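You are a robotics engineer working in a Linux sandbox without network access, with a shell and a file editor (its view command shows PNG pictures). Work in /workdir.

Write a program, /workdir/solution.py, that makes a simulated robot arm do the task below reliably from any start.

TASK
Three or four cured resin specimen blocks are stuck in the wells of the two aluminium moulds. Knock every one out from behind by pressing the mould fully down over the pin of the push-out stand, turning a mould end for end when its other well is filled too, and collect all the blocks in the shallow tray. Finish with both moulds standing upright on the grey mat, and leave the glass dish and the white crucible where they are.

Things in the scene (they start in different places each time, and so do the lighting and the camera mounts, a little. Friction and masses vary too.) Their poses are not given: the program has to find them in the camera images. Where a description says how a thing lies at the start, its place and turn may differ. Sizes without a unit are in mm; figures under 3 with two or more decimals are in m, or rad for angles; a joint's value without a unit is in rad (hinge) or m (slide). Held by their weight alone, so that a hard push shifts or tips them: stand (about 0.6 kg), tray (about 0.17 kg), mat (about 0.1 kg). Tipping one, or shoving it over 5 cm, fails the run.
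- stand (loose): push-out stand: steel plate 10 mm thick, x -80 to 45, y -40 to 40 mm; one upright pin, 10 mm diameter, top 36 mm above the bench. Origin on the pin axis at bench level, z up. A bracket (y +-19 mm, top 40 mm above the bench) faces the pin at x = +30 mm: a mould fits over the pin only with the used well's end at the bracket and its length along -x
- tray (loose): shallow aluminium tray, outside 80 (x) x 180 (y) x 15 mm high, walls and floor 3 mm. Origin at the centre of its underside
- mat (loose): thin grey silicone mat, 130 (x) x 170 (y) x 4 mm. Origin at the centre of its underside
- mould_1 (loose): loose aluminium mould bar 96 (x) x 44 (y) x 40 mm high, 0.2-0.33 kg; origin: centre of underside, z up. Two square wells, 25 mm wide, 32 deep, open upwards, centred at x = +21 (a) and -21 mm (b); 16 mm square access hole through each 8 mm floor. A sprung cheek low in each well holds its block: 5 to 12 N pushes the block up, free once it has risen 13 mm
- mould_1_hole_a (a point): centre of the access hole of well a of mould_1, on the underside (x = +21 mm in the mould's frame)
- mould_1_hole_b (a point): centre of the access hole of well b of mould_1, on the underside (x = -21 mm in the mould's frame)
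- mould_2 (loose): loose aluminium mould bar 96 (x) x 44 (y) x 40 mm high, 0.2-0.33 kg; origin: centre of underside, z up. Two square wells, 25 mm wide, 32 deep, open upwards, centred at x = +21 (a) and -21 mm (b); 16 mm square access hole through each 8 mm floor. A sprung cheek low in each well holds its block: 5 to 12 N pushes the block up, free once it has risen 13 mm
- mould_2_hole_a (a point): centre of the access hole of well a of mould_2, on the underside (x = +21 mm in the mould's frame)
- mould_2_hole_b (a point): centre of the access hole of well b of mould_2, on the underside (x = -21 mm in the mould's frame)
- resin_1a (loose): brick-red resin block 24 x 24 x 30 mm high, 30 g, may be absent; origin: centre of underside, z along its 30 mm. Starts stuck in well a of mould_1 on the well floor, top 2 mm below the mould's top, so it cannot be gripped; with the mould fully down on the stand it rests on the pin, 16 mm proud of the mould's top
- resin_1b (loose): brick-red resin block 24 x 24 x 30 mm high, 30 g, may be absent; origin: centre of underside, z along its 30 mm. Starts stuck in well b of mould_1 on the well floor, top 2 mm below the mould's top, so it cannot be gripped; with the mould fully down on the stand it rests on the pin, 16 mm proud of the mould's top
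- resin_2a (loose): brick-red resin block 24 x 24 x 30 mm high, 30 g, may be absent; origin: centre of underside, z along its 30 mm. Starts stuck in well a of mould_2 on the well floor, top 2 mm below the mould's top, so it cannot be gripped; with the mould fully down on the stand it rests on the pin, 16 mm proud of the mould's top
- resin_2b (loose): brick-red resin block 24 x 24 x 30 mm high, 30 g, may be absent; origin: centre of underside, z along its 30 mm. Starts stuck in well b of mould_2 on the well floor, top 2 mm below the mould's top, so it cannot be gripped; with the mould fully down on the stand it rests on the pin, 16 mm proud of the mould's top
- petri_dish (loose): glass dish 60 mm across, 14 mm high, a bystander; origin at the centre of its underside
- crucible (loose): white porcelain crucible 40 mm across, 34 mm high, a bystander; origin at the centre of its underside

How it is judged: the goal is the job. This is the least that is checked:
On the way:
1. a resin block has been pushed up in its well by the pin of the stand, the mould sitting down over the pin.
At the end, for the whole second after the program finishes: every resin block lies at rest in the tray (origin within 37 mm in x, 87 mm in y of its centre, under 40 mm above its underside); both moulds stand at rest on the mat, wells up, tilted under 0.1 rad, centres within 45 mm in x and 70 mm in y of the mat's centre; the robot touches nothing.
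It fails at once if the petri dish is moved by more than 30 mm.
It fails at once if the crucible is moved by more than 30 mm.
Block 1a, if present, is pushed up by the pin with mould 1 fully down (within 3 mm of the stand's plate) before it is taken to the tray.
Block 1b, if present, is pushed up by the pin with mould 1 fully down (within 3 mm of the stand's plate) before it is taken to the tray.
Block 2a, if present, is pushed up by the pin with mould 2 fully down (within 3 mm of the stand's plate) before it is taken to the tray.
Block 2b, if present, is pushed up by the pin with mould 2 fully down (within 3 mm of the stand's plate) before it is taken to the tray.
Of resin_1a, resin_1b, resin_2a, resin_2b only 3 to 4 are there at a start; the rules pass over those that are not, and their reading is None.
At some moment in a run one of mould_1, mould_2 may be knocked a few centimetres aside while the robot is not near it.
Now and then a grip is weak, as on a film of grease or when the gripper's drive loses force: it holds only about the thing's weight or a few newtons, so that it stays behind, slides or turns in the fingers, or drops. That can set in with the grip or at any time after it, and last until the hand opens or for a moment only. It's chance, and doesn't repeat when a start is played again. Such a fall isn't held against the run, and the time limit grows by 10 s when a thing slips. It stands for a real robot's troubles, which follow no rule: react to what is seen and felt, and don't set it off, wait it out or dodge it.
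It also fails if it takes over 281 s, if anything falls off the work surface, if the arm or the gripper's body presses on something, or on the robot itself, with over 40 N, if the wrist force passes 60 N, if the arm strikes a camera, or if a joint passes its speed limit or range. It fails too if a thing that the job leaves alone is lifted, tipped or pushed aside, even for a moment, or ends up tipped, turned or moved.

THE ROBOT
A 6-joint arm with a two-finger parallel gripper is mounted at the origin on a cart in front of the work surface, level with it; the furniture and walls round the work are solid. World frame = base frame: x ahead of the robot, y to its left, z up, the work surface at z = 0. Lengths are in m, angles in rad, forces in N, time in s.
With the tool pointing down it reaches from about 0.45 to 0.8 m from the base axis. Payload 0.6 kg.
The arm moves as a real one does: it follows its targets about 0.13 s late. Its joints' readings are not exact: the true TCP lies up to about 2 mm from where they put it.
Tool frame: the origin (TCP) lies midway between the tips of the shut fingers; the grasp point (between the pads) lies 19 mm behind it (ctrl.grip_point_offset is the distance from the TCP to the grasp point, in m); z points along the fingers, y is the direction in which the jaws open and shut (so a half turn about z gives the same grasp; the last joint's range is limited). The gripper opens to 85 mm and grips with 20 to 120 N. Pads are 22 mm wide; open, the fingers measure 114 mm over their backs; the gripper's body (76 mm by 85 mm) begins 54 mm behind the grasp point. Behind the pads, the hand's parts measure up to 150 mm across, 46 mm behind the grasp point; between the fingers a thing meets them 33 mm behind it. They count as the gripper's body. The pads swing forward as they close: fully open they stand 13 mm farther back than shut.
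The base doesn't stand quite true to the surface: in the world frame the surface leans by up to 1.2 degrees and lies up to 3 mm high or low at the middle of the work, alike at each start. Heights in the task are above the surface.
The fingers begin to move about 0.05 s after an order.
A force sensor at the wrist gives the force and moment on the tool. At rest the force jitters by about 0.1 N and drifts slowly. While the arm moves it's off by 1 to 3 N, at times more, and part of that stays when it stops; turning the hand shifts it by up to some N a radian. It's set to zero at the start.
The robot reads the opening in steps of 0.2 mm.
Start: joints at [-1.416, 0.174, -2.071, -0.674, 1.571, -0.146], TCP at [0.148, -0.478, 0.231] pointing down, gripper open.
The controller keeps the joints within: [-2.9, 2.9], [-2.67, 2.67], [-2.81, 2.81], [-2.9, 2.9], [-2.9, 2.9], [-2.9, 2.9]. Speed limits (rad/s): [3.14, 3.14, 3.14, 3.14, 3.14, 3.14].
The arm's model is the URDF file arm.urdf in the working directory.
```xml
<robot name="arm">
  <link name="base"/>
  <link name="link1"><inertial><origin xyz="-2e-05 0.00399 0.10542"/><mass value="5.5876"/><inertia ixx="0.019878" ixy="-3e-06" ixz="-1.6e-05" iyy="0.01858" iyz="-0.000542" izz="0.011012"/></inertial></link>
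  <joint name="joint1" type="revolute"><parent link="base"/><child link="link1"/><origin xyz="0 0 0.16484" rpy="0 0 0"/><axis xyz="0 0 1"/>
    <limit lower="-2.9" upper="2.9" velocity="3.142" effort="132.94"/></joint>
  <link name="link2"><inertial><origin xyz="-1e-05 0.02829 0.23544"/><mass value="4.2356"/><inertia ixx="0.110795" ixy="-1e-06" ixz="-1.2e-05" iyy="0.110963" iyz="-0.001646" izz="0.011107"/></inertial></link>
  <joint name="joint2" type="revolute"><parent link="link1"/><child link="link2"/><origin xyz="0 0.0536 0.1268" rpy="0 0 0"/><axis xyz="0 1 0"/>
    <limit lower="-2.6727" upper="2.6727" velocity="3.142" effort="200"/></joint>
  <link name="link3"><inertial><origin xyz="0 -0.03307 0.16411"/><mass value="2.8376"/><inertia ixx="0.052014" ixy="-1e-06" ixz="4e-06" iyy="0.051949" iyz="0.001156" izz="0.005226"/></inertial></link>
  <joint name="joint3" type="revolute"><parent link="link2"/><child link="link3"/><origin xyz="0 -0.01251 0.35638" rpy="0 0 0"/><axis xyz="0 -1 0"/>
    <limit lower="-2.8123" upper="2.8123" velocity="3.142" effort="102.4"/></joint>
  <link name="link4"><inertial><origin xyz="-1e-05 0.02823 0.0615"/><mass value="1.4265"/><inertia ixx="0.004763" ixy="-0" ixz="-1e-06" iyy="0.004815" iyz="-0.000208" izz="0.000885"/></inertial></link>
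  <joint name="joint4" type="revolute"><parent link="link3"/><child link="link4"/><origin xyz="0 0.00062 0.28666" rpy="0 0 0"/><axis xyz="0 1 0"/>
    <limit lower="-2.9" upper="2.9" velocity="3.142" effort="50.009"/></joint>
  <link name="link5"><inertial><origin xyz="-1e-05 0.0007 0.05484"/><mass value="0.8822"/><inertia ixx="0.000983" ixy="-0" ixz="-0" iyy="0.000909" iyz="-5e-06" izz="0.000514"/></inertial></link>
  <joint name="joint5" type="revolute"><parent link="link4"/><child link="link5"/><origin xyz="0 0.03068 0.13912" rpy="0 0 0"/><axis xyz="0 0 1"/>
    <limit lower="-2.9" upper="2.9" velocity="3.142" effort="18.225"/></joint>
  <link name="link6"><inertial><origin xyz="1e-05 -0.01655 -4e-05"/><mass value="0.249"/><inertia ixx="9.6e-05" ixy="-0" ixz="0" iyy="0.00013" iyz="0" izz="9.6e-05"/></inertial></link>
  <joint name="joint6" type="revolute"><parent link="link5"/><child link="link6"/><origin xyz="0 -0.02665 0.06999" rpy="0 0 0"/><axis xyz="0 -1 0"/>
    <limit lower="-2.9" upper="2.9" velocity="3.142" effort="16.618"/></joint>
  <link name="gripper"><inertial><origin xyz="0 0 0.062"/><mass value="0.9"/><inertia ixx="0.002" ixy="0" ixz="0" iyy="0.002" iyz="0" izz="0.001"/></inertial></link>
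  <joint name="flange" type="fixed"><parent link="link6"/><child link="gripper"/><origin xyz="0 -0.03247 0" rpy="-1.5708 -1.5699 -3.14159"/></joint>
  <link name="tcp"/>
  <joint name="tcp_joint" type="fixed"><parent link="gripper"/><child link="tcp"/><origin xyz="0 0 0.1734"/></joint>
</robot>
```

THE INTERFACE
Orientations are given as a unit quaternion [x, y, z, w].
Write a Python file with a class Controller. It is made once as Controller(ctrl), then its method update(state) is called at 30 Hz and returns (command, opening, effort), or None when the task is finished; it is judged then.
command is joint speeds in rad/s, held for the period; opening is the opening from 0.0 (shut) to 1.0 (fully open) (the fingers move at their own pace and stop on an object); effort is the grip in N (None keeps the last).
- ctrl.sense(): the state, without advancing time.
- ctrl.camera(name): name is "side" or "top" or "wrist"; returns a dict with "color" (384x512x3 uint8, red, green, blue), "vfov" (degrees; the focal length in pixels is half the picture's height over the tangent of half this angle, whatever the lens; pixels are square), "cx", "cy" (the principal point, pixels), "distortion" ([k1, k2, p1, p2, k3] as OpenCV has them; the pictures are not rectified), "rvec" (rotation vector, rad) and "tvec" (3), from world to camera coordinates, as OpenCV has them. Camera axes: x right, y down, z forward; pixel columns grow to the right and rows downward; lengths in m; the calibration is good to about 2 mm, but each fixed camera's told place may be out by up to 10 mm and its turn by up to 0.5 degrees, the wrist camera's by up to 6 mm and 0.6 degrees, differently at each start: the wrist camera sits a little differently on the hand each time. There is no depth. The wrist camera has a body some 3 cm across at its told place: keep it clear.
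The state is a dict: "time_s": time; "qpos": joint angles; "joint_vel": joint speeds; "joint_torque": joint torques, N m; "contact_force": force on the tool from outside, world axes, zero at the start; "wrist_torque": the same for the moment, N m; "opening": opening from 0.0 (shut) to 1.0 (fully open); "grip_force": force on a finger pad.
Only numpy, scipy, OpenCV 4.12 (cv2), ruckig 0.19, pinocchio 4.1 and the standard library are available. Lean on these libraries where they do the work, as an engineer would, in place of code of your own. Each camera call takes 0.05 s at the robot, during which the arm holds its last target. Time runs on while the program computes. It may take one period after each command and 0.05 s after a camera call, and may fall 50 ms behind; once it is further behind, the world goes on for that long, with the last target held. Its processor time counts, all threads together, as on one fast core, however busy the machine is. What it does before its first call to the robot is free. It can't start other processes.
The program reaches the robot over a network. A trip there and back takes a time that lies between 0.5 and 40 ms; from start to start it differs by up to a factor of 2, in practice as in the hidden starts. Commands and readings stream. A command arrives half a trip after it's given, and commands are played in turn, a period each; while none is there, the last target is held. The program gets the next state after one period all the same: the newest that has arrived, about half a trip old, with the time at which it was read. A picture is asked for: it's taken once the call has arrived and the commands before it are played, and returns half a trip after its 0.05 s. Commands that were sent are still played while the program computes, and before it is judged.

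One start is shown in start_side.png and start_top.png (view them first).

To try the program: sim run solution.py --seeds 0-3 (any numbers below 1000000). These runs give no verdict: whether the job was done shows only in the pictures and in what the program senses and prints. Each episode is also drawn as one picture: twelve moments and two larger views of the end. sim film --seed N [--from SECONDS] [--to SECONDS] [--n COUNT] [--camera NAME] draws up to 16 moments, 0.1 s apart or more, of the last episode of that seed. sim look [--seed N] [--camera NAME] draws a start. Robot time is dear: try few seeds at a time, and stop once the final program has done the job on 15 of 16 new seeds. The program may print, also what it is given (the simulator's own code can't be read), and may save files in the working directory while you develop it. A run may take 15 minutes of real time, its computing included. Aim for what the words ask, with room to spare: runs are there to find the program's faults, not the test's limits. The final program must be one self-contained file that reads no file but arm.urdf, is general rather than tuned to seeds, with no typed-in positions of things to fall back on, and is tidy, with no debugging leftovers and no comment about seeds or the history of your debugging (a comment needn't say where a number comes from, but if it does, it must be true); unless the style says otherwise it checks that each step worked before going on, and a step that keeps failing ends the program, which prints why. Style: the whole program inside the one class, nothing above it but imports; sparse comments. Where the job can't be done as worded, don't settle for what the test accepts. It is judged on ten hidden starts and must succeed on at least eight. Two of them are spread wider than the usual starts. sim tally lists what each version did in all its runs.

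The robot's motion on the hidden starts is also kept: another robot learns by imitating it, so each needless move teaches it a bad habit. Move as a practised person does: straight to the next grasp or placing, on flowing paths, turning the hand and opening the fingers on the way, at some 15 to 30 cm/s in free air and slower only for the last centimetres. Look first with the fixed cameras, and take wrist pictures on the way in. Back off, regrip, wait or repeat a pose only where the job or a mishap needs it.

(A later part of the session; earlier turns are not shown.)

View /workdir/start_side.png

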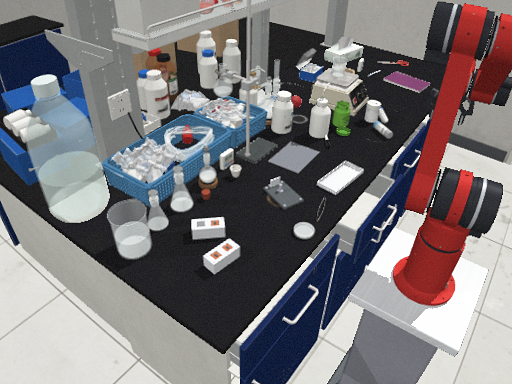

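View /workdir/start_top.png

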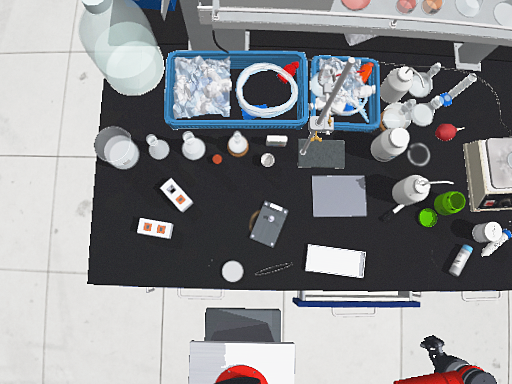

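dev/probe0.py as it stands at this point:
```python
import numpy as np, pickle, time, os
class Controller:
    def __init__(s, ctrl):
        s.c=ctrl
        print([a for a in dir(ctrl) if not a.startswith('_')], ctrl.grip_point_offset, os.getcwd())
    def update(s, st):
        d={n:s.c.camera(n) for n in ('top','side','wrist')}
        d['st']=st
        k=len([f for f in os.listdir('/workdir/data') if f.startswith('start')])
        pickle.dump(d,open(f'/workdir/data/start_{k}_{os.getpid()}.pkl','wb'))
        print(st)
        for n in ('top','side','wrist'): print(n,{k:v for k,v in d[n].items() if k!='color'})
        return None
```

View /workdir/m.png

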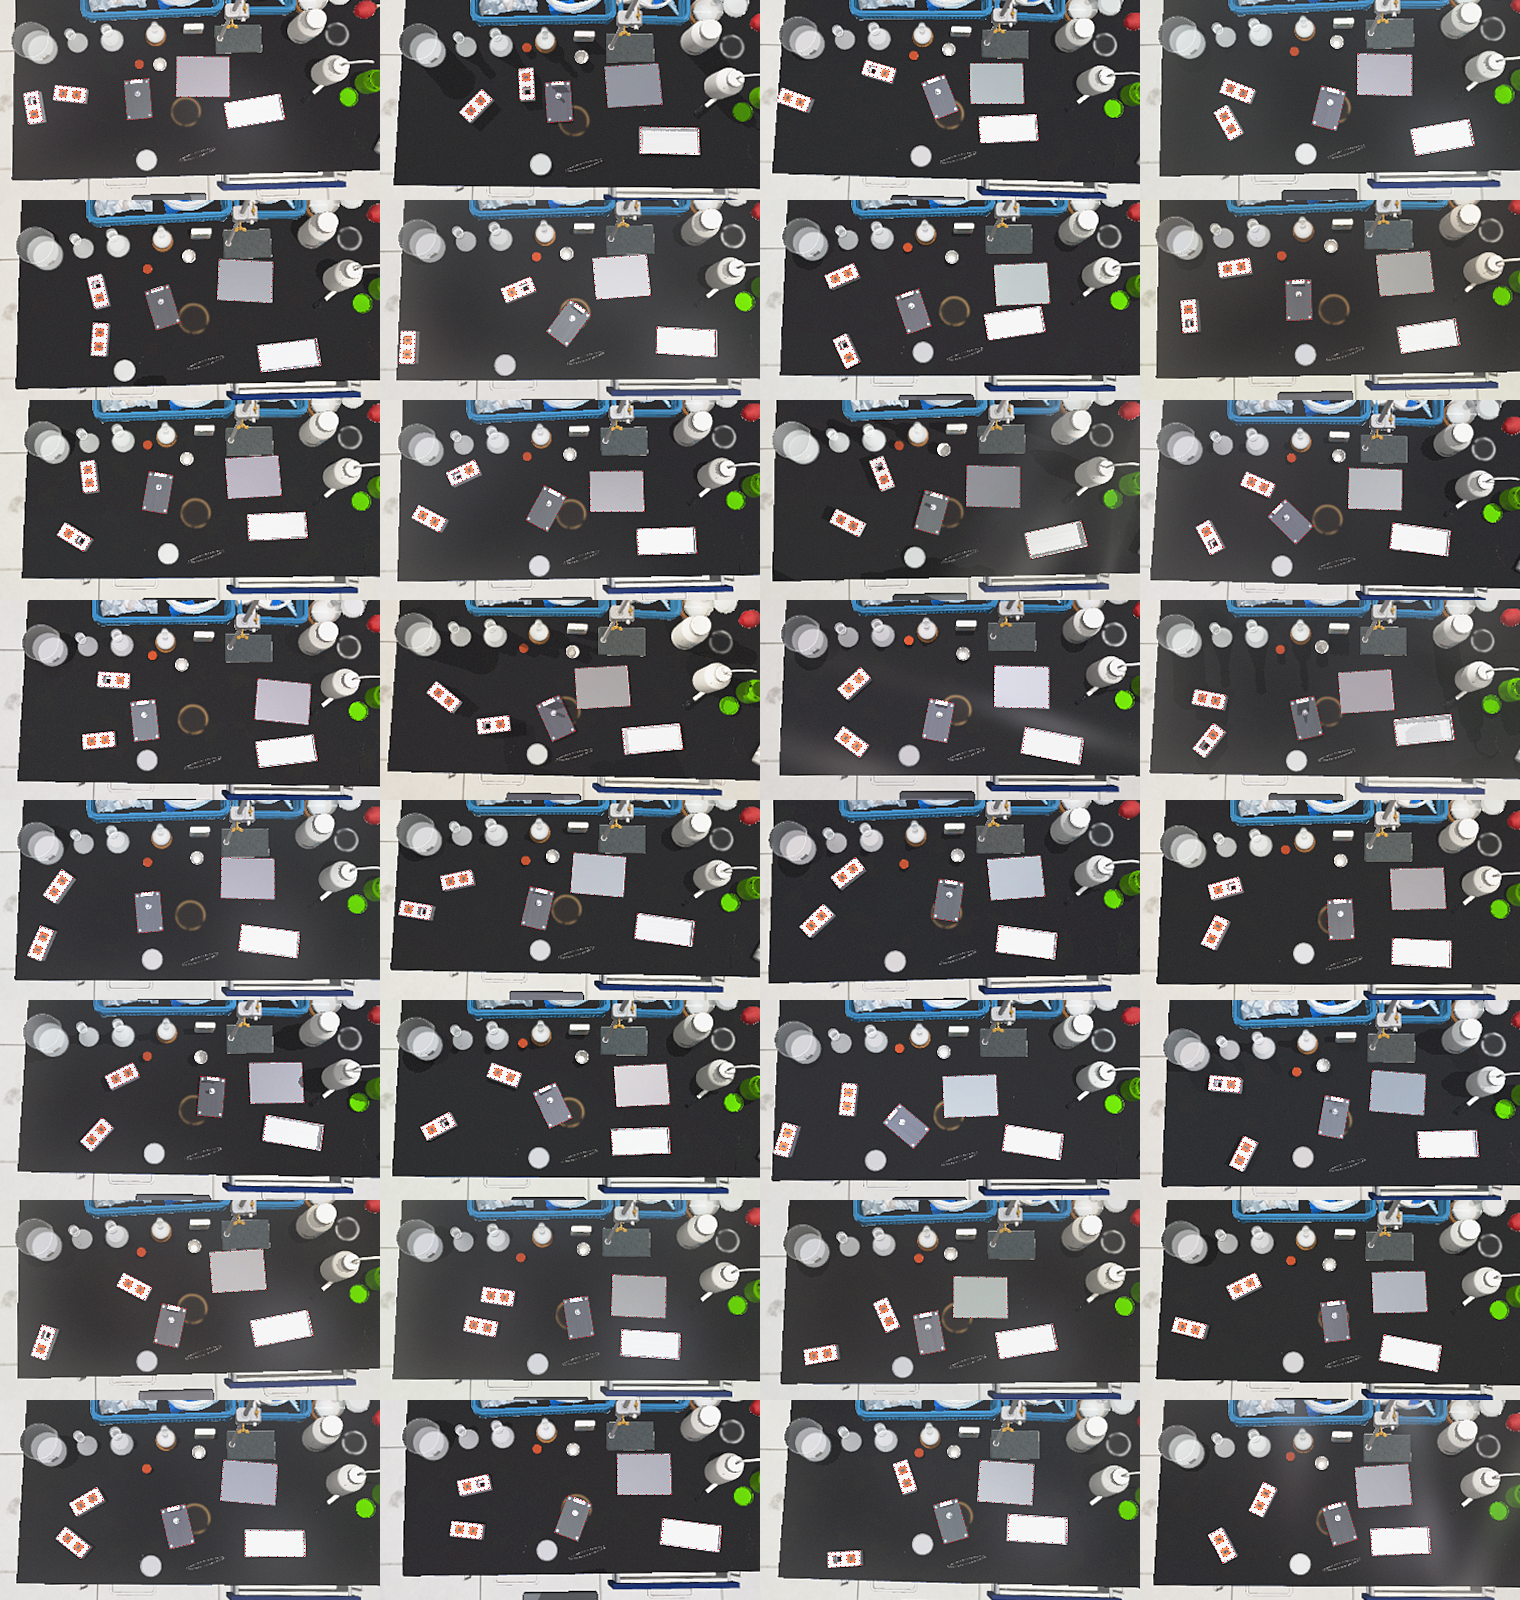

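```bash
cd /workdir; grep -v '# DEV' dev/vision_part.py >> solution.py; cat >> solution.py <<'E'

    def support(self, point, moulds=()):
        """Height of what lies under a point of the surface frame."""
        tops = [("stand", -0.0175, 0.0625, 0.04, self.PLATE), ("mat", 0, 0.065, 0.085, self.MAT),
                ("tray", 0, 0.04, 0.09, self.TRAY_FLOOR)] + [(name, 0, 0.048, 0.022, 0.04) for name in moulds]
        height = 0.0
        for name, middle, half_x, half_y, top in tops:
            x, y, _ = self.apply(self.body[name].inverse(), point)
            if abs(x - middle) < half_x and abs(y) < half_y:
                height = max(height, top + (self.body[name].translation[2] if name in moulds else 0))
        return height

    def levelled(self, pose):
        return self.pose(*pose.translation[:2], self.support(pose.translation), self.yaw(pose))

    def track(self, picture, name, reach=0.07):
        """Updates a thing's pose from a picture, looking about for it if it has moved."""
        found = self.absorb(picture, name) or self.relocate(picture, name, reach)
        if found and name in self.filled and picture.camera == "wrist":
            self.read_wells(picture, name)
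        return found

    def relocate(self, picture, name, reach):
        last, mould = self.body[name], name in self.MOULDS
        if name == self.held:
            guesses = [self.pose(z=slide, pitch=pitch) * last
                       for slide in (0, -0.008, 0.008, -0.016, 0.016) for pitch in (0, -0.2, 0.2)]
            attempts = [(guesses, self.SLIPPED)]
        else:
            turns = self.yaw(last) + np.radians(np.arange(-90, 90, 6) if mould else np.arange(-9, 10, 3))
            guesses = self.search(picture, self.models[name], last.translation, reach if mould else 0.035,
                                  last.translation[2], turns, 3)
            if mould:
                other = self.body[self.other(name)].translation
                guesses = [self.levelled(guess) for guess in guesses
                           if np.linalg.norm((guess.translation - other)[:2]) > 0.03]
            attempts = [(guesses, self.RESTING)] if guesses else []
        for guesses, sigmas in attempts:
            quality, pose = self.best_fit(picture, name, guesses, sigmas)
            if quality < 0.65:
                continue
            parent = picture.hand if name == self.held else self.body["surface"]
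            seen = self.eye(picture).inverse() * parent * pose
            if self.absorb(picture, name, seen):
                return True
            if sigmas is self.RESTING:
                pose = self.levelled(pose) if mould else self.pose(*pose.translation[:2], 0, self.yaw(pose))
            self.reset(name, pose, sigmas)
            return self.absorb(picture, name, seen)
        return False

    def read_wells(self, picture, name):
        ring = np.array([(x, y, 0.039) for x in (-0.009, 0, 0.009) for y in (-0.009, 0, 0.009) if x or y])
        for end in (1, -1):
            points = self.apply(self.world(name, picture.hand), ring + (end * self.WELL, 0, 0))
            resin = self.sample(picture.resin, self.project(picture, points), outside=np.nan)
            resin = resin[~np.isnan(resin) & ~self.hidden(picture, name, points)]
            if len(resin) >= 6:
                self.filled[name][end] = bool(resin.mean() > 0.4)

    def other(self, name):
        return self.MOULDS[1 - self.MOULDS.index(name)]

    def survey(self):
        """Finds everything within the arm's reach in the fixed cameras."""
        top, side = self.snap("top"), self.snap("side")
        self.snap("wrist")
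        turns = np.radians(np.arange(0, 180, 5))

        def find(name, count):
            return self.search(top, self.models[name], (0.55, 0.0), (0.25, 0.55), 0.0, turns, count)

        for name in ("stand", "tray", "mat"):
            self.reset(name, find(name, 1)[0], self.RESTING)
        plate = self.body["stand"] * self.pose(-0.0175)
        ways = [plate * self.pose(yaw=turn) * self.pose(0.0175) for turn in (0, np.pi)]
        bracket = [(x, y, 0.025) for x in (0.033, 0.036, 0.039) for y in (-0.012, 0, 0.012)]
        self.body["stand"] = max(ways, key=lambda way: self.sample(
            top.blue, self.project(top, self.apply(way, bracket))).mean())
        for pose in find(self.MOULDS[0], 6):
            apart = all(np.linalg.norm(pose.translation - self.body[name].translation) > 0.04 for name in self.filled)
            if apart and len(self.filled) < 2:
                name = self.MOULDS[len(self.filled)]
                self.reset(name, pose, self.RESTING)
                self.filled[name] = {1: False, -1: False}
                self.read_wells(top, name)
                if not self.wells(name):
                    del self.filled[name]
        if len(self.filled) < 2:
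            raise self.Mishap("two filled moulds were not found")
        for name in ("stand", "mat", "tray", *self.MOULDS):
            self.absorb(top, name)
        self.clutter = [(picture, self.clutter_distance(picture)) for picture in (top, side)]

    def clutter_distance(self, picture):
        """Pixels from each pixel to the nearest bright thing that is not part of the job."""
        free = (picture.colour.max(2) < 115).astype(np.uint8)
        for name, model in self.models.items():
            corners = np.r_[model.coarse[:, :3], model.coarse[:, :3] * (1, 1, 0) + (0, 0, 0.04 * (name == "stand"))]
            hull = cv2.convexHull(self.project(picture, self.apply(self.world(name), corners)).astype(np.int32))
            cv2.fillConvexPoly(free, hull, 1)
            cv2.polylines(free, [hull], True, 1, 11)
        return cv2.distanceTransform(free, cv2.DIST_L2, 3)

    def crowding(self, hand):
        """How far (m) the camera and the knuckles would come into the margin round the bench's clutter."""
        parts = np.array([(0.085, 0.012, 0.143, 0.045), (0, 0.065, 0.065, 0.025), (0, -0.065, 0.065, 0.025)])
        points, room = self.apply(hand, parts[:, :3] * (1, -1, 1)), 0.0
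        for picture, distance in self.clutter:
            depth = self.apply(self.eye(picture).inverse(), points)[:, 2]
            room = np.maximum(room, self.sample(distance, self.project(picture, points)) * depth / picture.matrix[0, 0])
        return np.maximum(parts[:, 3] - room, 0).sum()

    # ---- motion: the height and the rest (x, y, wrist twist, pitch, roll) follow separate Ruckig profiles

    def heading(self, x, y):
        return np.arctan2(y, x) - np.arcsin(self.shoulder_offset / np.hypot(x, y))

    def twist(self, hand):
        """The last joint's angle for a hand pose."""
        return self.wrap(self.heading(*hand.translation[:2]) - self.yaw(hand))

    def coordinates(self, hand):
        roll, pitch, _ = pin.rpy.matrixToRpy(hand.rotation)
        return [*hand.translation[:2], np.clip(self.twist(hand), -2.88, 2.88), pitch, roll]

    def profile(self, start, speed, acceleration, jerk):
        goal = ruckig.InputParameter(len(start))
        goal.current_position = goal.target_position = start
        goal.max_velocity, goal.max_acceleration, goal.max_jerk = speed, acceleration, jerk
        return SimpleNamespace(planner=ruckig.Ruckig(len(start), self.DT), goal=goal,
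                               now=ruckig.OutputParameter(len(start)), left=0.0)

    def start_motion(self):
        self.target, hand = np.array(self.state["qpos"], float), self.hand()
        self.shoulder_offset = hand.translation[:2] @ (-np.sin(self.target[0]), np.cos(self.target[0]))
        self.level = self.profile(self.coordinates(hand), [0.3, 0.3, 2.0, 0.6, 0.6],
                                  [0.8, 0.8, 6.0, 2.0, 2.0], [6.0, 6.0, 40.0, 15.0, 15.0])
        self.height = self.profile([hand.translation[2]], [0.2], [1.0], [10.0])

    def servo(self):
        if self.target is None:
            return np.zeros(6)
        self.forces = [*self.forces[-11:], self.state["contact_force"][2]]
        for profile in (self.level, self.height):
            try:
                profile.planner.update(profile.goal, profile.now)
            except ruckig.RuckigError:
                profile.goal.synchronization = ruckig.Synchronization.No
                profile.planner.update(profile.goal, profile.now)
            profile.now.pass_to_input(profile.goal)
            profile.left = max(0.0, profile.now.trajectory.duration - profile.now.time)
        x, y, twist, pitch, roll = self.level.goal.current_position
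        goal = self.pose(x, y, self.z(), self.heading(x, y) - twist, pitch, roll) * self.flip
        q = self.target.copy()
        for _ in range(3):
            error = pin.log6(self.forward(q).inverse() * goal).vector
            jacobian = pin.computeFrameJacobian(self.arm, self.arm_data, q, self.tcp)
            q += np.linalg.solve(jacobian.T @ jacobian + 1e-5 * np.eye(6), jacobian.T @ error)
        q = np.clip(q, self.arm.lowerPositionLimit + 0.02, self.arm.upperPositionLimit - 0.02)
        speeds = (q - self.target) / self.DT
        speeds /= max(1.0, np.abs(speeds).max() / 2.4)
        self.target += speeds * self.DT
        return speeds

    def z(self):
        return self.height.goal.current_position[0]

    def head(self, hand):
        goal = self.level.goal
        goal.target_position = self.coordinates(hand)
        way = np.abs(np.subtract(goal.target_position, goal.current_position)[:2])
        if np.linalg.norm(way) > 0.08:
            goal.max_velocity = [*np.maximum(0.3 * way / np.linalg.norm(way), 0.1), *goal.max_velocity[2:]]
        goal.synchronization = ruckig.Synchronization.Phase
        self.level.left = np.inf

    def climb(self, z, speed=0.2, end_speed=0.0):
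        goal = self.height.goal
        goal.target_position, goal.target_velocity, goal.max_velocity = [z], [end_speed], [speed]
        self.height.left = np.inf

    def halt_descent(self):
        goal, z = self.height.goal, self.hand().translation[2]
        goal.current_position, goal.current_velocity, goal.current_acceleration = [z], [0.0], [0.0]
        self.climb(z)

    def bench(self, point=None):
        """World height of the surface under a point, by default under the hand."""
        x, y = (self.hand().translation if point is None else point)[:2]
        return self.apply(self.body["surface"], (x, y, 0))[2]

    def until(self, done, seconds=10.0):
        for _ in range(round(seconds / self.DT)):
            if done():
                return True
            yield
        return False

    def wait(self, seconds):
        yield from self.until(lambda: False, seconds)

    def near(self, seconds):
        yield from self.until(lambda: self.level.left <= seconds)

    def leave(self, cruise, clear):
        """Rises towards the cruising height, and returns as soon as it is safe to move sideways."""
        bench = self.bench()
        self.climb(bench + cruise)
        yield from self.until(lambda: self.z() >= bench + min(clear, cruise - 0.002))

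    def lower(self, z, speed, slow=None, seat=False, limit=lambda gap: 8.0):
        """Descends to z, watching the force; slow is (distance, speed) for the end of the way.

        With seat, it goes on until the load is felt to rest. Returns the gap to z that remains.
        """
        unloaded = np.median(self.forces)
        stages = [(z - 0.004 * seat, speed, 0.0)]
        if slow:
            stages = [(z + slow[0], speed, -slow[1])] * (self.z() > z + slow[0] + 0.002) + [(stages[0][0], slow[1], 0.0)]
        for stage in stages:
            self.climb(*stage)
            while self.height.left > self.DT:
                yield
                gap, push = self.hand().translation[2] - z, self.state["contact_force"][2] - unloaded
                if push > limit(gap) or (seat and gap < 0.002 and push > 4.0):
                    self.halt_descent()
                    return gap
        yield from self.until(lambda: self.hand().translation[2] - z < 0.0015, 0.3)
        return self.hand().translation[2] - z

    # ---- the fingers

    def open_to(self, width):
        self.opening = min(1.0, width / self.STROKE)

    def close_on(self, name, widths, effort):
        self.opening, self.effort = 0.0, effort
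        yield from self.wait(0.15)
        last = np.inf
        while last - self.width() > 0.0005:
            last = self.width()
            yield from self.wait(2 * self.DT)
        if not widths[0] < self.width() < widths[1]:
            self.open_to(widths[1] + 0.012)
            raise self.Mishap(f"the fingers missed {name}")
        self.held, self.held_width = name, self.width()

    def let_go(self, sigmas=RESTING):
        """Notes that the held thing now lies under the hand, and opens the fingers."""
        name, pose = self.held, self.body["surface"].inverse() * self.world(self.held)
        self.held = None
        self.reset(name, self.levelled(pose), sigmas)
        self.open_to(self.held_width + 0.012)
        return name

    def release(self):
        self.let_go(self.PLACED)
        yield
        self.glance()
        yield from self.until(lambda: self.width() > self.held_width + 0.005, 1.0)

    def glance(self):
        """Checks from above on the moulds that are away from the hand."""
        hand = self.hand().translation
        away = [name for name in self.MOULDS if np.linalg.norm(self.world(name).translation - hand) > 0.15
                and not self.pinned(name)]
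        if away:
            picture = self.snap("top")
            for name in away:
                self.track(picture, name)

    # ---- where things are and where they go

    def wells(self, name):
        return [end for end, filled in self.filled[name].items() if filled]

    def hole(self, name, end):
        """An access hole's place in the stand's frame."""
        return self.apply(self.world("stand").inverse() * self.world(name), (end * self.WELL, 0, 0))

    def pinned(self, name):
        """The end of the mould whose hole is over the pin, or 0."""
        return next((end for end in (1, -1) if np.linalg.norm(self.hole(name, end)[:2]) < 0.008), 0)

    def is_down(self, name):
        end = self.pinned(name)
        return bool(end) and self.hole(name, end)[2] < self.PLATE + 0.003

    def is_parked(self, name):
        pose = self.body["mat"].inverse() * self.body[name]
        return np.all(np.abs(pose.translation - (0, 0, self.MAT)) < (0.038, 0.064, 0.004)) and self.tilt(pose) < 0.06

    def on_pin(self, end):
        return self.world("stand") * self.pose(-self.WELL, 0, self.PLATE, 0 if end > 0 else np.pi)

    def turning(self, start, hand):
        """The cost of turning the wrist from a twist to a hand pose; infinite out of the joint's range."""
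        twist = self.twist(hand)
        return abs(twist - start) if abs(twist) < self.WRIST_RANGE else np.inf

    def twist_now(self):
        return self.level.goal.current_position[2]

    def fingers_blocked(self, hand, width, name):
        """Whether open fingers, coming down to a pose, would meet a mould, the tray's rim or the stand."""
        tips = self.apply(hand, list(itertools.product((-0.012, 0, 0.012), np.outer(
            (-1, 1), width / 2 + np.array([0, 0.008, 0.016])).flat, [0])))
        solids = [(mould, (0, 0, 0.02), (0.05, 0.024, 0.021)) for mould in self.MOULDS if mould != name]
        solids += [("stand", (0, 0, 0.018), (0.008, 0.008, 0.02)), ("stand", (0.037, 0, 0.02), (0.009, 0.021, 0.022)),
                   ("stand", (-0.0175, 0, 0), (0.064, 0.042, 0.011))]
        return any(np.all(np.abs(self.apply(self.world(body).inverse(), tips) - middle) < half, axis=1).any()
                   for body, middle, half in solids)

    def mould_grip(self, name, width):
        """The best hand pose for a mould, given where the mould goes next."""
        def cost(grip):
            hand = self.world(name) * grip
            onward = [self.turning(self.twist(hand), self.on_pin(end) * grip) for end in self.wells(name)]
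            return (self.turning(self.twist_now(), hand) + min([*onward, 9.0] if onward else [0.0])
                    + 400 * self.crowding(hand) + 30 * self.fingers_blocked(hand, width, name)
                    + 100 * abs(grip.translation[0]))

        grips = [self.pose(x, 0, self.MOULD_GRIP, yaw) for x in (0, -0.012, 0.012, -0.025, 0.025) for yaw in (0, np.pi)]
        return min(grips, key=cost)

    def mat_slot(self, name):
        """The best place on the mat, in the mat's frame, for the held mould; None if there is no room."""
        other = self.body["mat"].inverse() * self.body[self.other(name)]
        first = np.linalg.norm(other.translation[:2]) > 0.14
        taken = (1000 * other.translation[:2], (96, 44), np.degrees(self.yaw(other)))
        mat, hand, grip, options = self.world("mat"), self.hand(), self.body[name].inverse(), []
        for x, y, yaw in itertools.product((0, -0.014, 0.014), (-0.052, -0.042, -0.03, 0.03, 0.042, 0.052), (0, np.pi)):
            shapes = [((1000 * x, 1000 * y), size, 0) for size in ((108, 60), (36, 100))]
            if any(cv2.rotatedRectangleIntersection(shape, taken)[0] for shape in shapes) or (first and abs(y) < 0.04):
                continue
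            slot = self.pose(x, y, self.MAT, yaw)
            goal = mat * slot * grip
            options.append((self.turning(self.twist_now(), goal) + 400 * self.crowding(goal) + 20 * abs(x)
                            + 10 * abs(y) + 5 * np.linalg.norm(goal.translation - hand.translation), slot))
        cost, slot = min(options, key=lambda option: option[0], default=(np.inf, None))
        return slot if np.isfinite(cost) else None

    # ---- steps of the job

    def look(self, *names):
        """One wrist picture, worked through over several periods. Returns the names found."""
        picture, found = self.snap("wrist"), []
        for name in names:
            if self.track(picture, name):
                found.append(name)
            yield
        return found

    def pass_over_stand(self):
        """The first swing, out of the start pose, leads over the stand and gives a close look at it."""
        self.head(self.world("stand"))
        self.climb(self.bench(self.world("stand").translation) + 0.13, 0.08)
        yield from self.near(0.9)
        yield from self.look("tray")
        yield from self.near(0.5)

    def pick_mould(self, name):
        on_stand = self.support(self.body[name].translation) == self.PLATE
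        width = 0.056 if on_stand else 0.066
        grip = self.mould_grip(name, width)

        def goal():
            return self.world(name) * grip

        yield from self.leave(0.1, 0.045)
        self.head(goal())
        self.climb(goal().translation[2] + (0.07 if on_stand else 0.1))
        self.open_to(width)
        if not self.stand_seen:
            stand = self.world("stand").translation
            yield from self.until(lambda: self.hand().translation[1] > stand[1] - 0.03 or self.level.left < 0.7)
            self.stand_seen = bool((yield from self.look("stand")))
        yield from self.near(0.3)
        expected = self.world(name).translation
        found = yield from self.look(name)
        if not found:
            yield from self.near(0)
            yield from self.wait(0.15)
            if not (yield from self.look(name)):
                raise self.Mishap(f"{name} is not where it was expected")
        if self.is_down(name) and self.filled[name][self.pinned(name)]:
            return
        if self.tilt(self.body[name]) > 0.1:
            width = self.STROKE
        grip = self.mould_grip(name, width)
        self.open_to(width)
        self.head(goal())
        if np.linalg.norm(self.world(name).translation - expected) > 0.003:
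            self.climb(goal().translation[2] + 0.045, 0.12)
            yield from self.near(0.1)
            yield from self.look(name)
            self.head(goal())
        yield from self.near(0.2)
        if (yield from self.lower(goal().translation[2], 0.12)) > 0.006:
            raise self.Mishap(f"the fingers met something on the way down to {name}")
        resting = self.world(name)
        yield from self.close_on(name, (0.039, 0.048), 70.0)
        inside = self.hand().inverse() * resting
        self.reset(name, self.pose(inside.translation[0], 0, inside.translation[2], self.yaw(grip)), self.GRIPPED)
        lift = self.CARRY - inside.translation[2]
        yield from self.leave(lift, lift - (0.024 if on_stand else 0.035))

    def carry(self, name, place, *landmarks):
        """Takes the held mould over a place, checking on the way how it sits in the fingers."""
        def aim():
            goal = place() * self.body[name].inverse()
            self.head(goal)
            self.climb(self.bench(goal.translation) + self.CARRY + goal.translation[2] - place().translation[2])

        aim()
        yield from self.near(0.55)
        self.loosen(name, (0.0003, 0, 0.0003, 0, 0.005, 0))
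        yield from self.look(name, *landmarks)
        aim()

    def set_down(self, name, place):
        goal = place * self.body[name].inverse()
        self.head(goal)
        yield from self.near(0.15)
        gap = yield from self.lower(goal.translation[2], 0.14, (0.004, 0.02), seat=True)
        if gap > 0.012:
            yield from self.leave(self.CARRY + self.MOULD_GRIP, self.CARRY)
            raise self.Mishap(f"{name} met something on the way down")
        yield from self.release()

    def press(self, name):
        grip = self.body[name].inverse()
        end = min(self.wells(name), key=lambda end: self.turning(self.twist_now(), self.on_pin(end) * grip))
        if not np.isfinite(self.turning(0, self.on_pin(end) * grip)):
            yield from self.change_grip(name)
            return

        def goal():
            return self.on_pin(end) * self.body[name].inverse()

        yield from self.carry(name, lambda: self.on_pin(end), "stand")
        yield from self.near(0.3)
        self.climb(goal().translation[2] + self.BRACKET - self.PLATE + 0.008, 0.06)
        yield from self.near(0)
        if name not in (yield from self.look(name, "stand")):
            raise self.Mishap(f"{name} cannot be made out in the fingers")
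        self.head(goal())
        yield from self.near(0.1)
        gap = yield from self.lower(goal().translation[2], 0.04, (0.002, 0.015), seat=True,
                                    limit=lambda gap: 7.0 if gap > 0.022 else 22.0)
        if gap > 0.016:
            self.loosen("stand", (0.003, 0.003, 0, 0, 0, 0.02))
            yield from self.leave(self.CARRY + self.MOULD_GRIP, self.CARRY)
            raise self.Mishap(f"{name} did not go over the pin")
        self.loosen(name, (0.0005, 0, 0.001, 0, 0.02, 0))
        down = name in (yield from self.look(name, "stand")) and self.is_down(name)
        yield from self.release()
        self.loosen("stand", (0.0005, 0.0005, 0, 0, 0, 0.005))
        if not down:
            self.lost = name
            raise self.Mishap(f"{name} did not go fully down")

    def change_grip(self, name):
        """The wrist cannot turn far enough: rests the mould across the back of the plate for a new grip."""
        def place():
            return self.world("stand") * self.pose(-0.055, 0, self.PLATE, yaw)

        yaw = min((-np.pi / 2, np.pi / 2), key=lambda yaw: self.turning(
            self.twist_now(), self.world("stand") * self.pose(-0.055, yaw=yaw) * self.body[name].inverse()))
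        yield from self.carry(name, place, "stand")
        yield from self.set_down(name, place())

    def park(self, name):
        other = self.other(name)
        slot = self.mat_slot(name)
        if slot is not None:
            neighbours = [other] * self.is_parked(other)
            yield from self.carry(name, lambda: self.world("mat") * slot, *neighbours, "mat")
            slot = self.mat_slot(name)
        if slot is None:
            raise self.Mishap("there is no room on the mat")
        yield from self.set_down(name, self.world("mat") * slot)

    def take_block(self, name):
        end = self.pinned(name)
        top = self.world(name) * self.pose(end * self.WELL, 0, self.MOULD[2] + 0.002)
        goal = min((top * self.pose(yaw=yaw) for yaw in (0, np.pi)), key=lambda hand: self.turning(self.twist_now(), hand))
        self.head(goal)
        if self.z() > goal.translation[2]:
            self.open_to(0.05)
            yield from self.near(0.1)
            yield from self.lower(goal.translation[2], 0.08)
        else:
            self.climb(goal.translation[2])
            yield from self.until(lambda: self.level.left + self.height.left == 0)
        self.filled[name][end] = False
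        self.body["block"] = self.pose(z=-self.BLOCK_GRIP)
        yield from self.close_on("block", (0.02, 0.028), 30.0)
        yield from self.leave(self.CARRY + self.BLOCK_GRIP + 0.005, 0.05 + self.BLOCK_GRIP + 0.002)

    def drop_block(self):
        x, y = self.tray_spots[self.collected]

        def goal():
            spot = self.world("tray") * self.pose(x, y, self.TRAY_FLOOR) * self.body["block"].inverse()
            return min((spot * self.pose(yaw=yaw) for yaw in (0, np.pi)), key=lambda hand: self.turning(self.twist_now(), hand))

        self.head(goal())
        yield from self.near(0.35)
        yield from self.lower(goal().translation[2] + 0.0005, 0.15, (0.012, 0.05), limit=lambda gap: 6.0)
        yield from self.release()
        self.collected += 1

    def next_step(self):
        """Does one step of what remains; returns False when nothing does."""
        if self.held == "block":
            yield from self.drop_block()
        elif self.held:
            yield from self.press(self.held) if self.wells(self.held) else self.park(self.held)
        else:
            todo = [name for name in self.MOULDS if self.wells(name) or not self.is_parked(name)]
            if not todo:
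                return False
            stand = self.body["stand"].translation
            name = min(todo, key=lambda name: np.linalg.norm(self.body[name].translation - stand))
            if self.is_down(name) and self.filled[name][self.pinned(name)]:
                yield from self.take_block(name)
            else:
                yield from self.pick_mould(name)
        return True

    def job(self):
        self.forces, self.stand_seen, self.collected, self.lost = [], False, 0, None
        self.tray_spots = [(0.016, -0.042), (-0.016, -0.042), (0.016, 0.042), (-0.016, 0.042)]
        try:
            self.survey()
            yield from self.wait(0.1)
            self.start_motion()
            yield from self.pass_over_stand()
            while (yield from self.next_step()):
                pass
            yield from self.leave(0.11, 0.11)
            yield from self.wait(0.3)
        except self.Mishap as mishap:
            print(f"Stopped: {mishap}")
E
cat > dev/wrap.py <<'E'

import pickle, time, os, traceback
Base = Controller
class Controller(Base):
    FAULTS = __FAULTS__
    def __init__(s, ctrl):
        s.raws=[];s.trace=[];s.fits=[];s.lines=[];s.slow=[];s.phase=[];s.saved=False
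        outer=s
        class Tap:
            def camera(_,n):
                r=ctrl.camera(n);outer.raws.append((n,r,outer.state));return r
        super().__init__(Tap())
        s.tag=f'{os.getpid()}'
        for n in ('pick_mould','press','change_grip','park','take_block','drop_block','lower','close_on','recover','pick_stray','right_mould','set_down'):
            if hasattr(s,n): s.wrapgen(n)
    def say(s,*a): s.lines.append(f"{s.state['time_s']:6.2f} "+' '.join(str(x) for x in a))
    def wrapgen(s,n):
        f=getattr(s,n)
        def g(*a,**k):
            if n not in('lower','close_on'): s.say('>>',n,*[x for x in a if isinstance(x,str)])
            s.phase.append((n,s.state['time_s']));i0=len(s.trace)
            try: r=yield from f(*a,**k)
            except s.Mishap as e:
                if len(s.phase)==1: s.say('!!MISHAP',e)
                raise
            finally: s.phase.pop()
            if n=='lower':
                F=np.array([t['contact_force'] for t in s.trace[i0:]]+[s.state['contact_force']]);s.say('   lower gap %.1f'%(r*1e3),'Fz',F[:,2].max().round(1),'Fxy',np.abs(F[:,:2]-F[0,:2]).max().round(1),'xyerr',((s.hand().translation[:2]-s.level.goal.current_position[:2])*1e3).round(1))
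            if n=='close_on': s.say('   width %.1f'%(s.width()*1e3),s.state['grip_force'])
            return r
        setattr(s,n,g)
    def snap(s,c):
        p=super().snap(c);p.idx=len(s.raws)-1;return p
    def fit(s,picture,name,model,guess,spread,anchor=None):
        r=super().fit(picture,name,model,guess,spread,anchor);s.lastfit=r;return r
    def absorb(s,picture,name,guess=None):
        b=s.world(name,picture.hand);state=({k:v.homogeneous for k,v in s.body.items()},s.cov.copy(),s.held,{k:dict(v) for k,v in s.filled.items()})
        ok=super().absorb(picture,name,guess);a=s.world(name,picture.hand);r=s.lastfit
        s.fits.append((picture.idx,name,r.pose.homogeneous,r.quality,ok,state))
        s.say(f'      #{picture.idx} {picture.camera} {name} {"OK" if ok else "--"} q={r.quality:.2f} n={r.count}',('d='+str(((a.translation-b.translation)*1e3).round(1))+' dyaw=%.1f'%np.degrees(s.wrap(s.yaw(a)-s.yaw(b)))) if ok else '',
              ('held '+str((s.body[name].translation*1e3).round(1))+str(np.degrees(pin.rpy.matrixToRpy(s.body[name].rotation)).round(1))) if name==s.held and ok else '')
        return ok
    def update(s,state):
        t=time.process_time()
        try: r=super().update(state)
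        except Exception:
            print(traceback.format_exc());r=None
        dt=time.process_time()-t
        if dt>.045:s.slow.append((round(state['time_s'],1),round(dt*1e3)))
        s.trace.append(dict(state,q=None if s.target is None else s.target.copy(),op=s.opening,held=s.held))
        if r is not None and s.FAULTS: r=s.fault(r)
        if r is None or (state['time_s']>270 and not s.saved):
            s.saved=True
            for k in ('wrist','top','surface'): s.say(k,(s.body[k].translation*1e3).round(1),np.degrees(pin.rpy.matrixToRpy(s.body[k].rotation)).round(2))
            for k in s.MOULDS: s.say(k,'on mat',((s.body['mat'].inverse()*s.body[k]).translation*1e3).round(0))
            s.say('slow',s.slow)
            s.snap('top');s.snap('side')
            open(f'/workdir/data/log_{s.tag}.txt','w').write('\n'.join(s.lines)+'\n')
            pickle.dump((s.raws,s.trace,s.fits),open(f'/workdir/data/run_{s.tag}.pkl','wb'))
            print('tag',s.tag,'collected',s.collected,'slow',s.slow);print('\n'.join(l for l in s.lines if '!!' in l))
        return r
    def fault(s,r):
        F=s.FAULTS;now=s.state['time_s']
        if getattr(s,'f_until',0)>now: return r[0],s.f_open,r[2]
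        if not hasattr(s,'f_i'): s.f_i=0;s.f_after=0
        if s.f_i<len(F) and s.held and s.phase and s.phase[0][1]>s.f_after:
            ph,cond,dur=F[s.f_i]
            st=s.apply(s.world('stand').inverse(),s.world(s.held).translation)
            if s.phase[0][0]==ph and eval(cond,dict(t=now-s.phase[0][1],x=st[0],y=st[1],z=st[2],left=s.level.left,abs=abs)):
                s.f_i+=1;s.f_after=now;s.f_until=now+dur;s.f_open=(s.width()+.008)/.085;s.say('!!INJECT',ph,cond)
        return r
E
cat > dev/run.sh <<'E'
#!/bin/bash
cd /workdir; (cat solution.py; sed "s/__FAULTS__/${2:-[]}/" dev/wrap.py) > dev/dev.py; sim run dev/dev.py --seeds $1
E
chmod +x dev/run.sh
cat > dev/show.py <<'E'
import pickle,sys,numpy as np,cv2
exec(open('/workdir/solution.py').read())
raws,trace,fits=pickle.load(open(f'/workdir/data/run_{sys.argv[1]}.pkl','rb'))
ids=[int(a) for a in sys.argv[2:]];out=[]
class C:
    def camera(s,n):return s.r
c=C();k=Controller(c)
for i in ids:
    n,c.r,k.state=raws[i];p=k.snap(n);im=p.colour[...,::-1].clip(0,255).astype('u1').copy()
    last={f[1]:f for f in fits if f[0]==i}
    for _,name,T,q,ok,st in last.values():
        if name not in k.models: continue
        T=pin.SE3(T);rows=k.models[name].fine;v=T.inverse().translation-rows[:,:3];rows=rows[((v*rows[:,3:6]).sum(1)>0)]
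        for u in k.pixels(p,k.apply(T,rows[:,:3])):
            if 0<=u[0]<511 and 0<=u[1]<383: cv2.circle(im,(int(u[0]*16),int(u[1]*16)),12,(0,255,0) if ok else (0,0,255),-1,cv2.LINE_AA,4)
    cv2.putText(im,f"#{i} t={k.state['time_s']:.1f} "+' '.join(f'{n}:{f[3]:.2f}' for n,f in last.items()),(3,15),0,.5,(0,255,255));out.append(im)
while len(out)%3:out.append(out[0]*0)
cv2.imwrite('/workdir/m.png',np.vstack([np.hstack(out[i:i+3]) for i in range(0,len(out),3)]))
E
dev/run.sh 2; cat $(ls -t data/log* | head -1)
```

```text
seed 2: ran (9.54 s, 0.07 s of it while the program computed)
  peaks (forces smoothed over 0.04 s; joint_speed as a share of its limit): {'wrist_N': 5.82, 'joint_speed': 0.64}
  printed:
    Traceback (most recent call last):
      File "/workdir/dev/dev.py", line 938, in update
        try: r=super().update(state)
               ~~~~~~~~~~~~~~^^^^^^^
      File "/workdir/dev/dev.py", line 69, in update
        next(self.script)
        ~~~~^^^^^^^^^^^^^
      File "/workdir/dev/dev.py", line 888, in job
        while (yield from self.next_step()):
               ^^^^^^^^^^^^^^^^^^^^^^^^^^^
      File "/workdir/dev/dev.py", line 867, in next_step
        yield from self.press(self.held) if self.wells(self.held) else self.park(self.held)
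      File "/workdir/dev/dev.py", line 915, in g
        try: r=yield from f(*a,**k)
               ^^^^^^^^^^^^^^^^^^^^
      File "/workdir/dev/dev.py", line 797, in press
        gap = yield from self.lower(goal().translation[2], 0.04, (0.002, 0.015), seat=True,
              ^^^^^^^^^^^^^^^^^^^^^^^^^^^^^^^^^^^^^^^^^^^^^^^^^^^^^^^^^^^^^^^^^^^^^^^^^^^^^
      File "/workdir/dev/dev.py", line 915, in g
        try: r=yield from f(*a,**k)
               ^^^^^^^^^^^^^^^^^^^^
      File "/workdir/dev/dev.py", line 567, in lower
        stages = [(z + slow[0], speed, -slow[1])] * (self.z() > z + slow[0] + 0.002) + [(stages[0][0], slow[1], 0.0)]
                 ~~~~~~~~~~~~~~~~~~~~~~~~~~~~~~~~~^~~~~~~~~~~~~~~~~~~~~~~~~~~~~~~~~~
    TypeError: can't multiply sequence by non-int of type 'numpy.bool'
    
    tag 1652 collected 0 slow [(0.0, 215)]
seed 2 drawn, picture: /workdir/pics/film_4_2.png
1 run
  0.00       #0 top stand OK q=0.96 n=56 d=[ 0.7  0.3 -0.1] dyaw=-2.0 
  0.00       #0 top mat OK q=1.00 n=56 d=[ 0.1 -0.3  0.2] dyaw=1.1 
  0.00       #0 top tray OK q=0.96 n=64 d=[-0.9 -0.3  0.1] dyaw=0.5 
  0.00       #0 top mould A OK q=0.64 n=94 d=[ 3.3 -4.2  1.6] dyaw=0.7 
  0.00       #0 top mould B OK q=0.71 n=100 d=[ 1.4 -3.5  2.1] dyaw=-0.1 
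  1.57       #3 wrist tray OK q=1.00 n=33 d=[-6.4 -0.2  1.3] dyaw=0.2 
  2.02 >> pick_mould mould B
  2.32       #4 wrist stand OK q=0.76 n=55 d=[-0.9 -1.2 -1.3] dyaw=0.6 
  3.37       #5 wrist mould B OK q=0.64 n=47 d=[-2.2  1.3  2. ] dyaw=0.8 
  3.62       #6 wrist mould B OK q=0.69 n=54 d=[ 0.2 -0.6  0.7] dyaw=-0.2 
  4.83    lower gap 4.2 Fz 1.8 Fxy 2.3 xyerr [5.8 1.5]
  5.17    width 42.4 75.32357096672058
  5.50 >> press mould B
  7.23       #7 wrist mould B OK q=0.93 n=28 d=[-0.1  0.5  0.6] dyaw=-0.1 held [ -4.   -0.  -17.1][  0.3  -0.6 179.9]
  7.32       #7 wrist stand -- q=0.00 n=0  
  7.85       #8 wrist mould B OK q=1.00 n=28 d=[ 0. -0. -0.] dyaw=-0.0 held [ -4.   -0.  -17.1][  0.4  -0.7 179.9]
  7.94       #8 wrist stand OK q=0.64 n=39 d=[ 0.8 -1.7 -0.4] dyaw=0.2 
  8.14 wrist [-1.5 -3.4 -0.2] [ 0.31 -0.2   0.2 ]
  8.14 top [0.3 2.8 1. ] [-0.21  0.08 -0.24]
  8.14 surface [-0.   0.   2.1] [ 0.26 -0.1  -0.  ]
  8.14 mould A on mat [ 181. -554.   -0.]
  8.14 mould B on mat [ 592. -271.  -17.]
  8.14 slow [(0.0, 215)]
```

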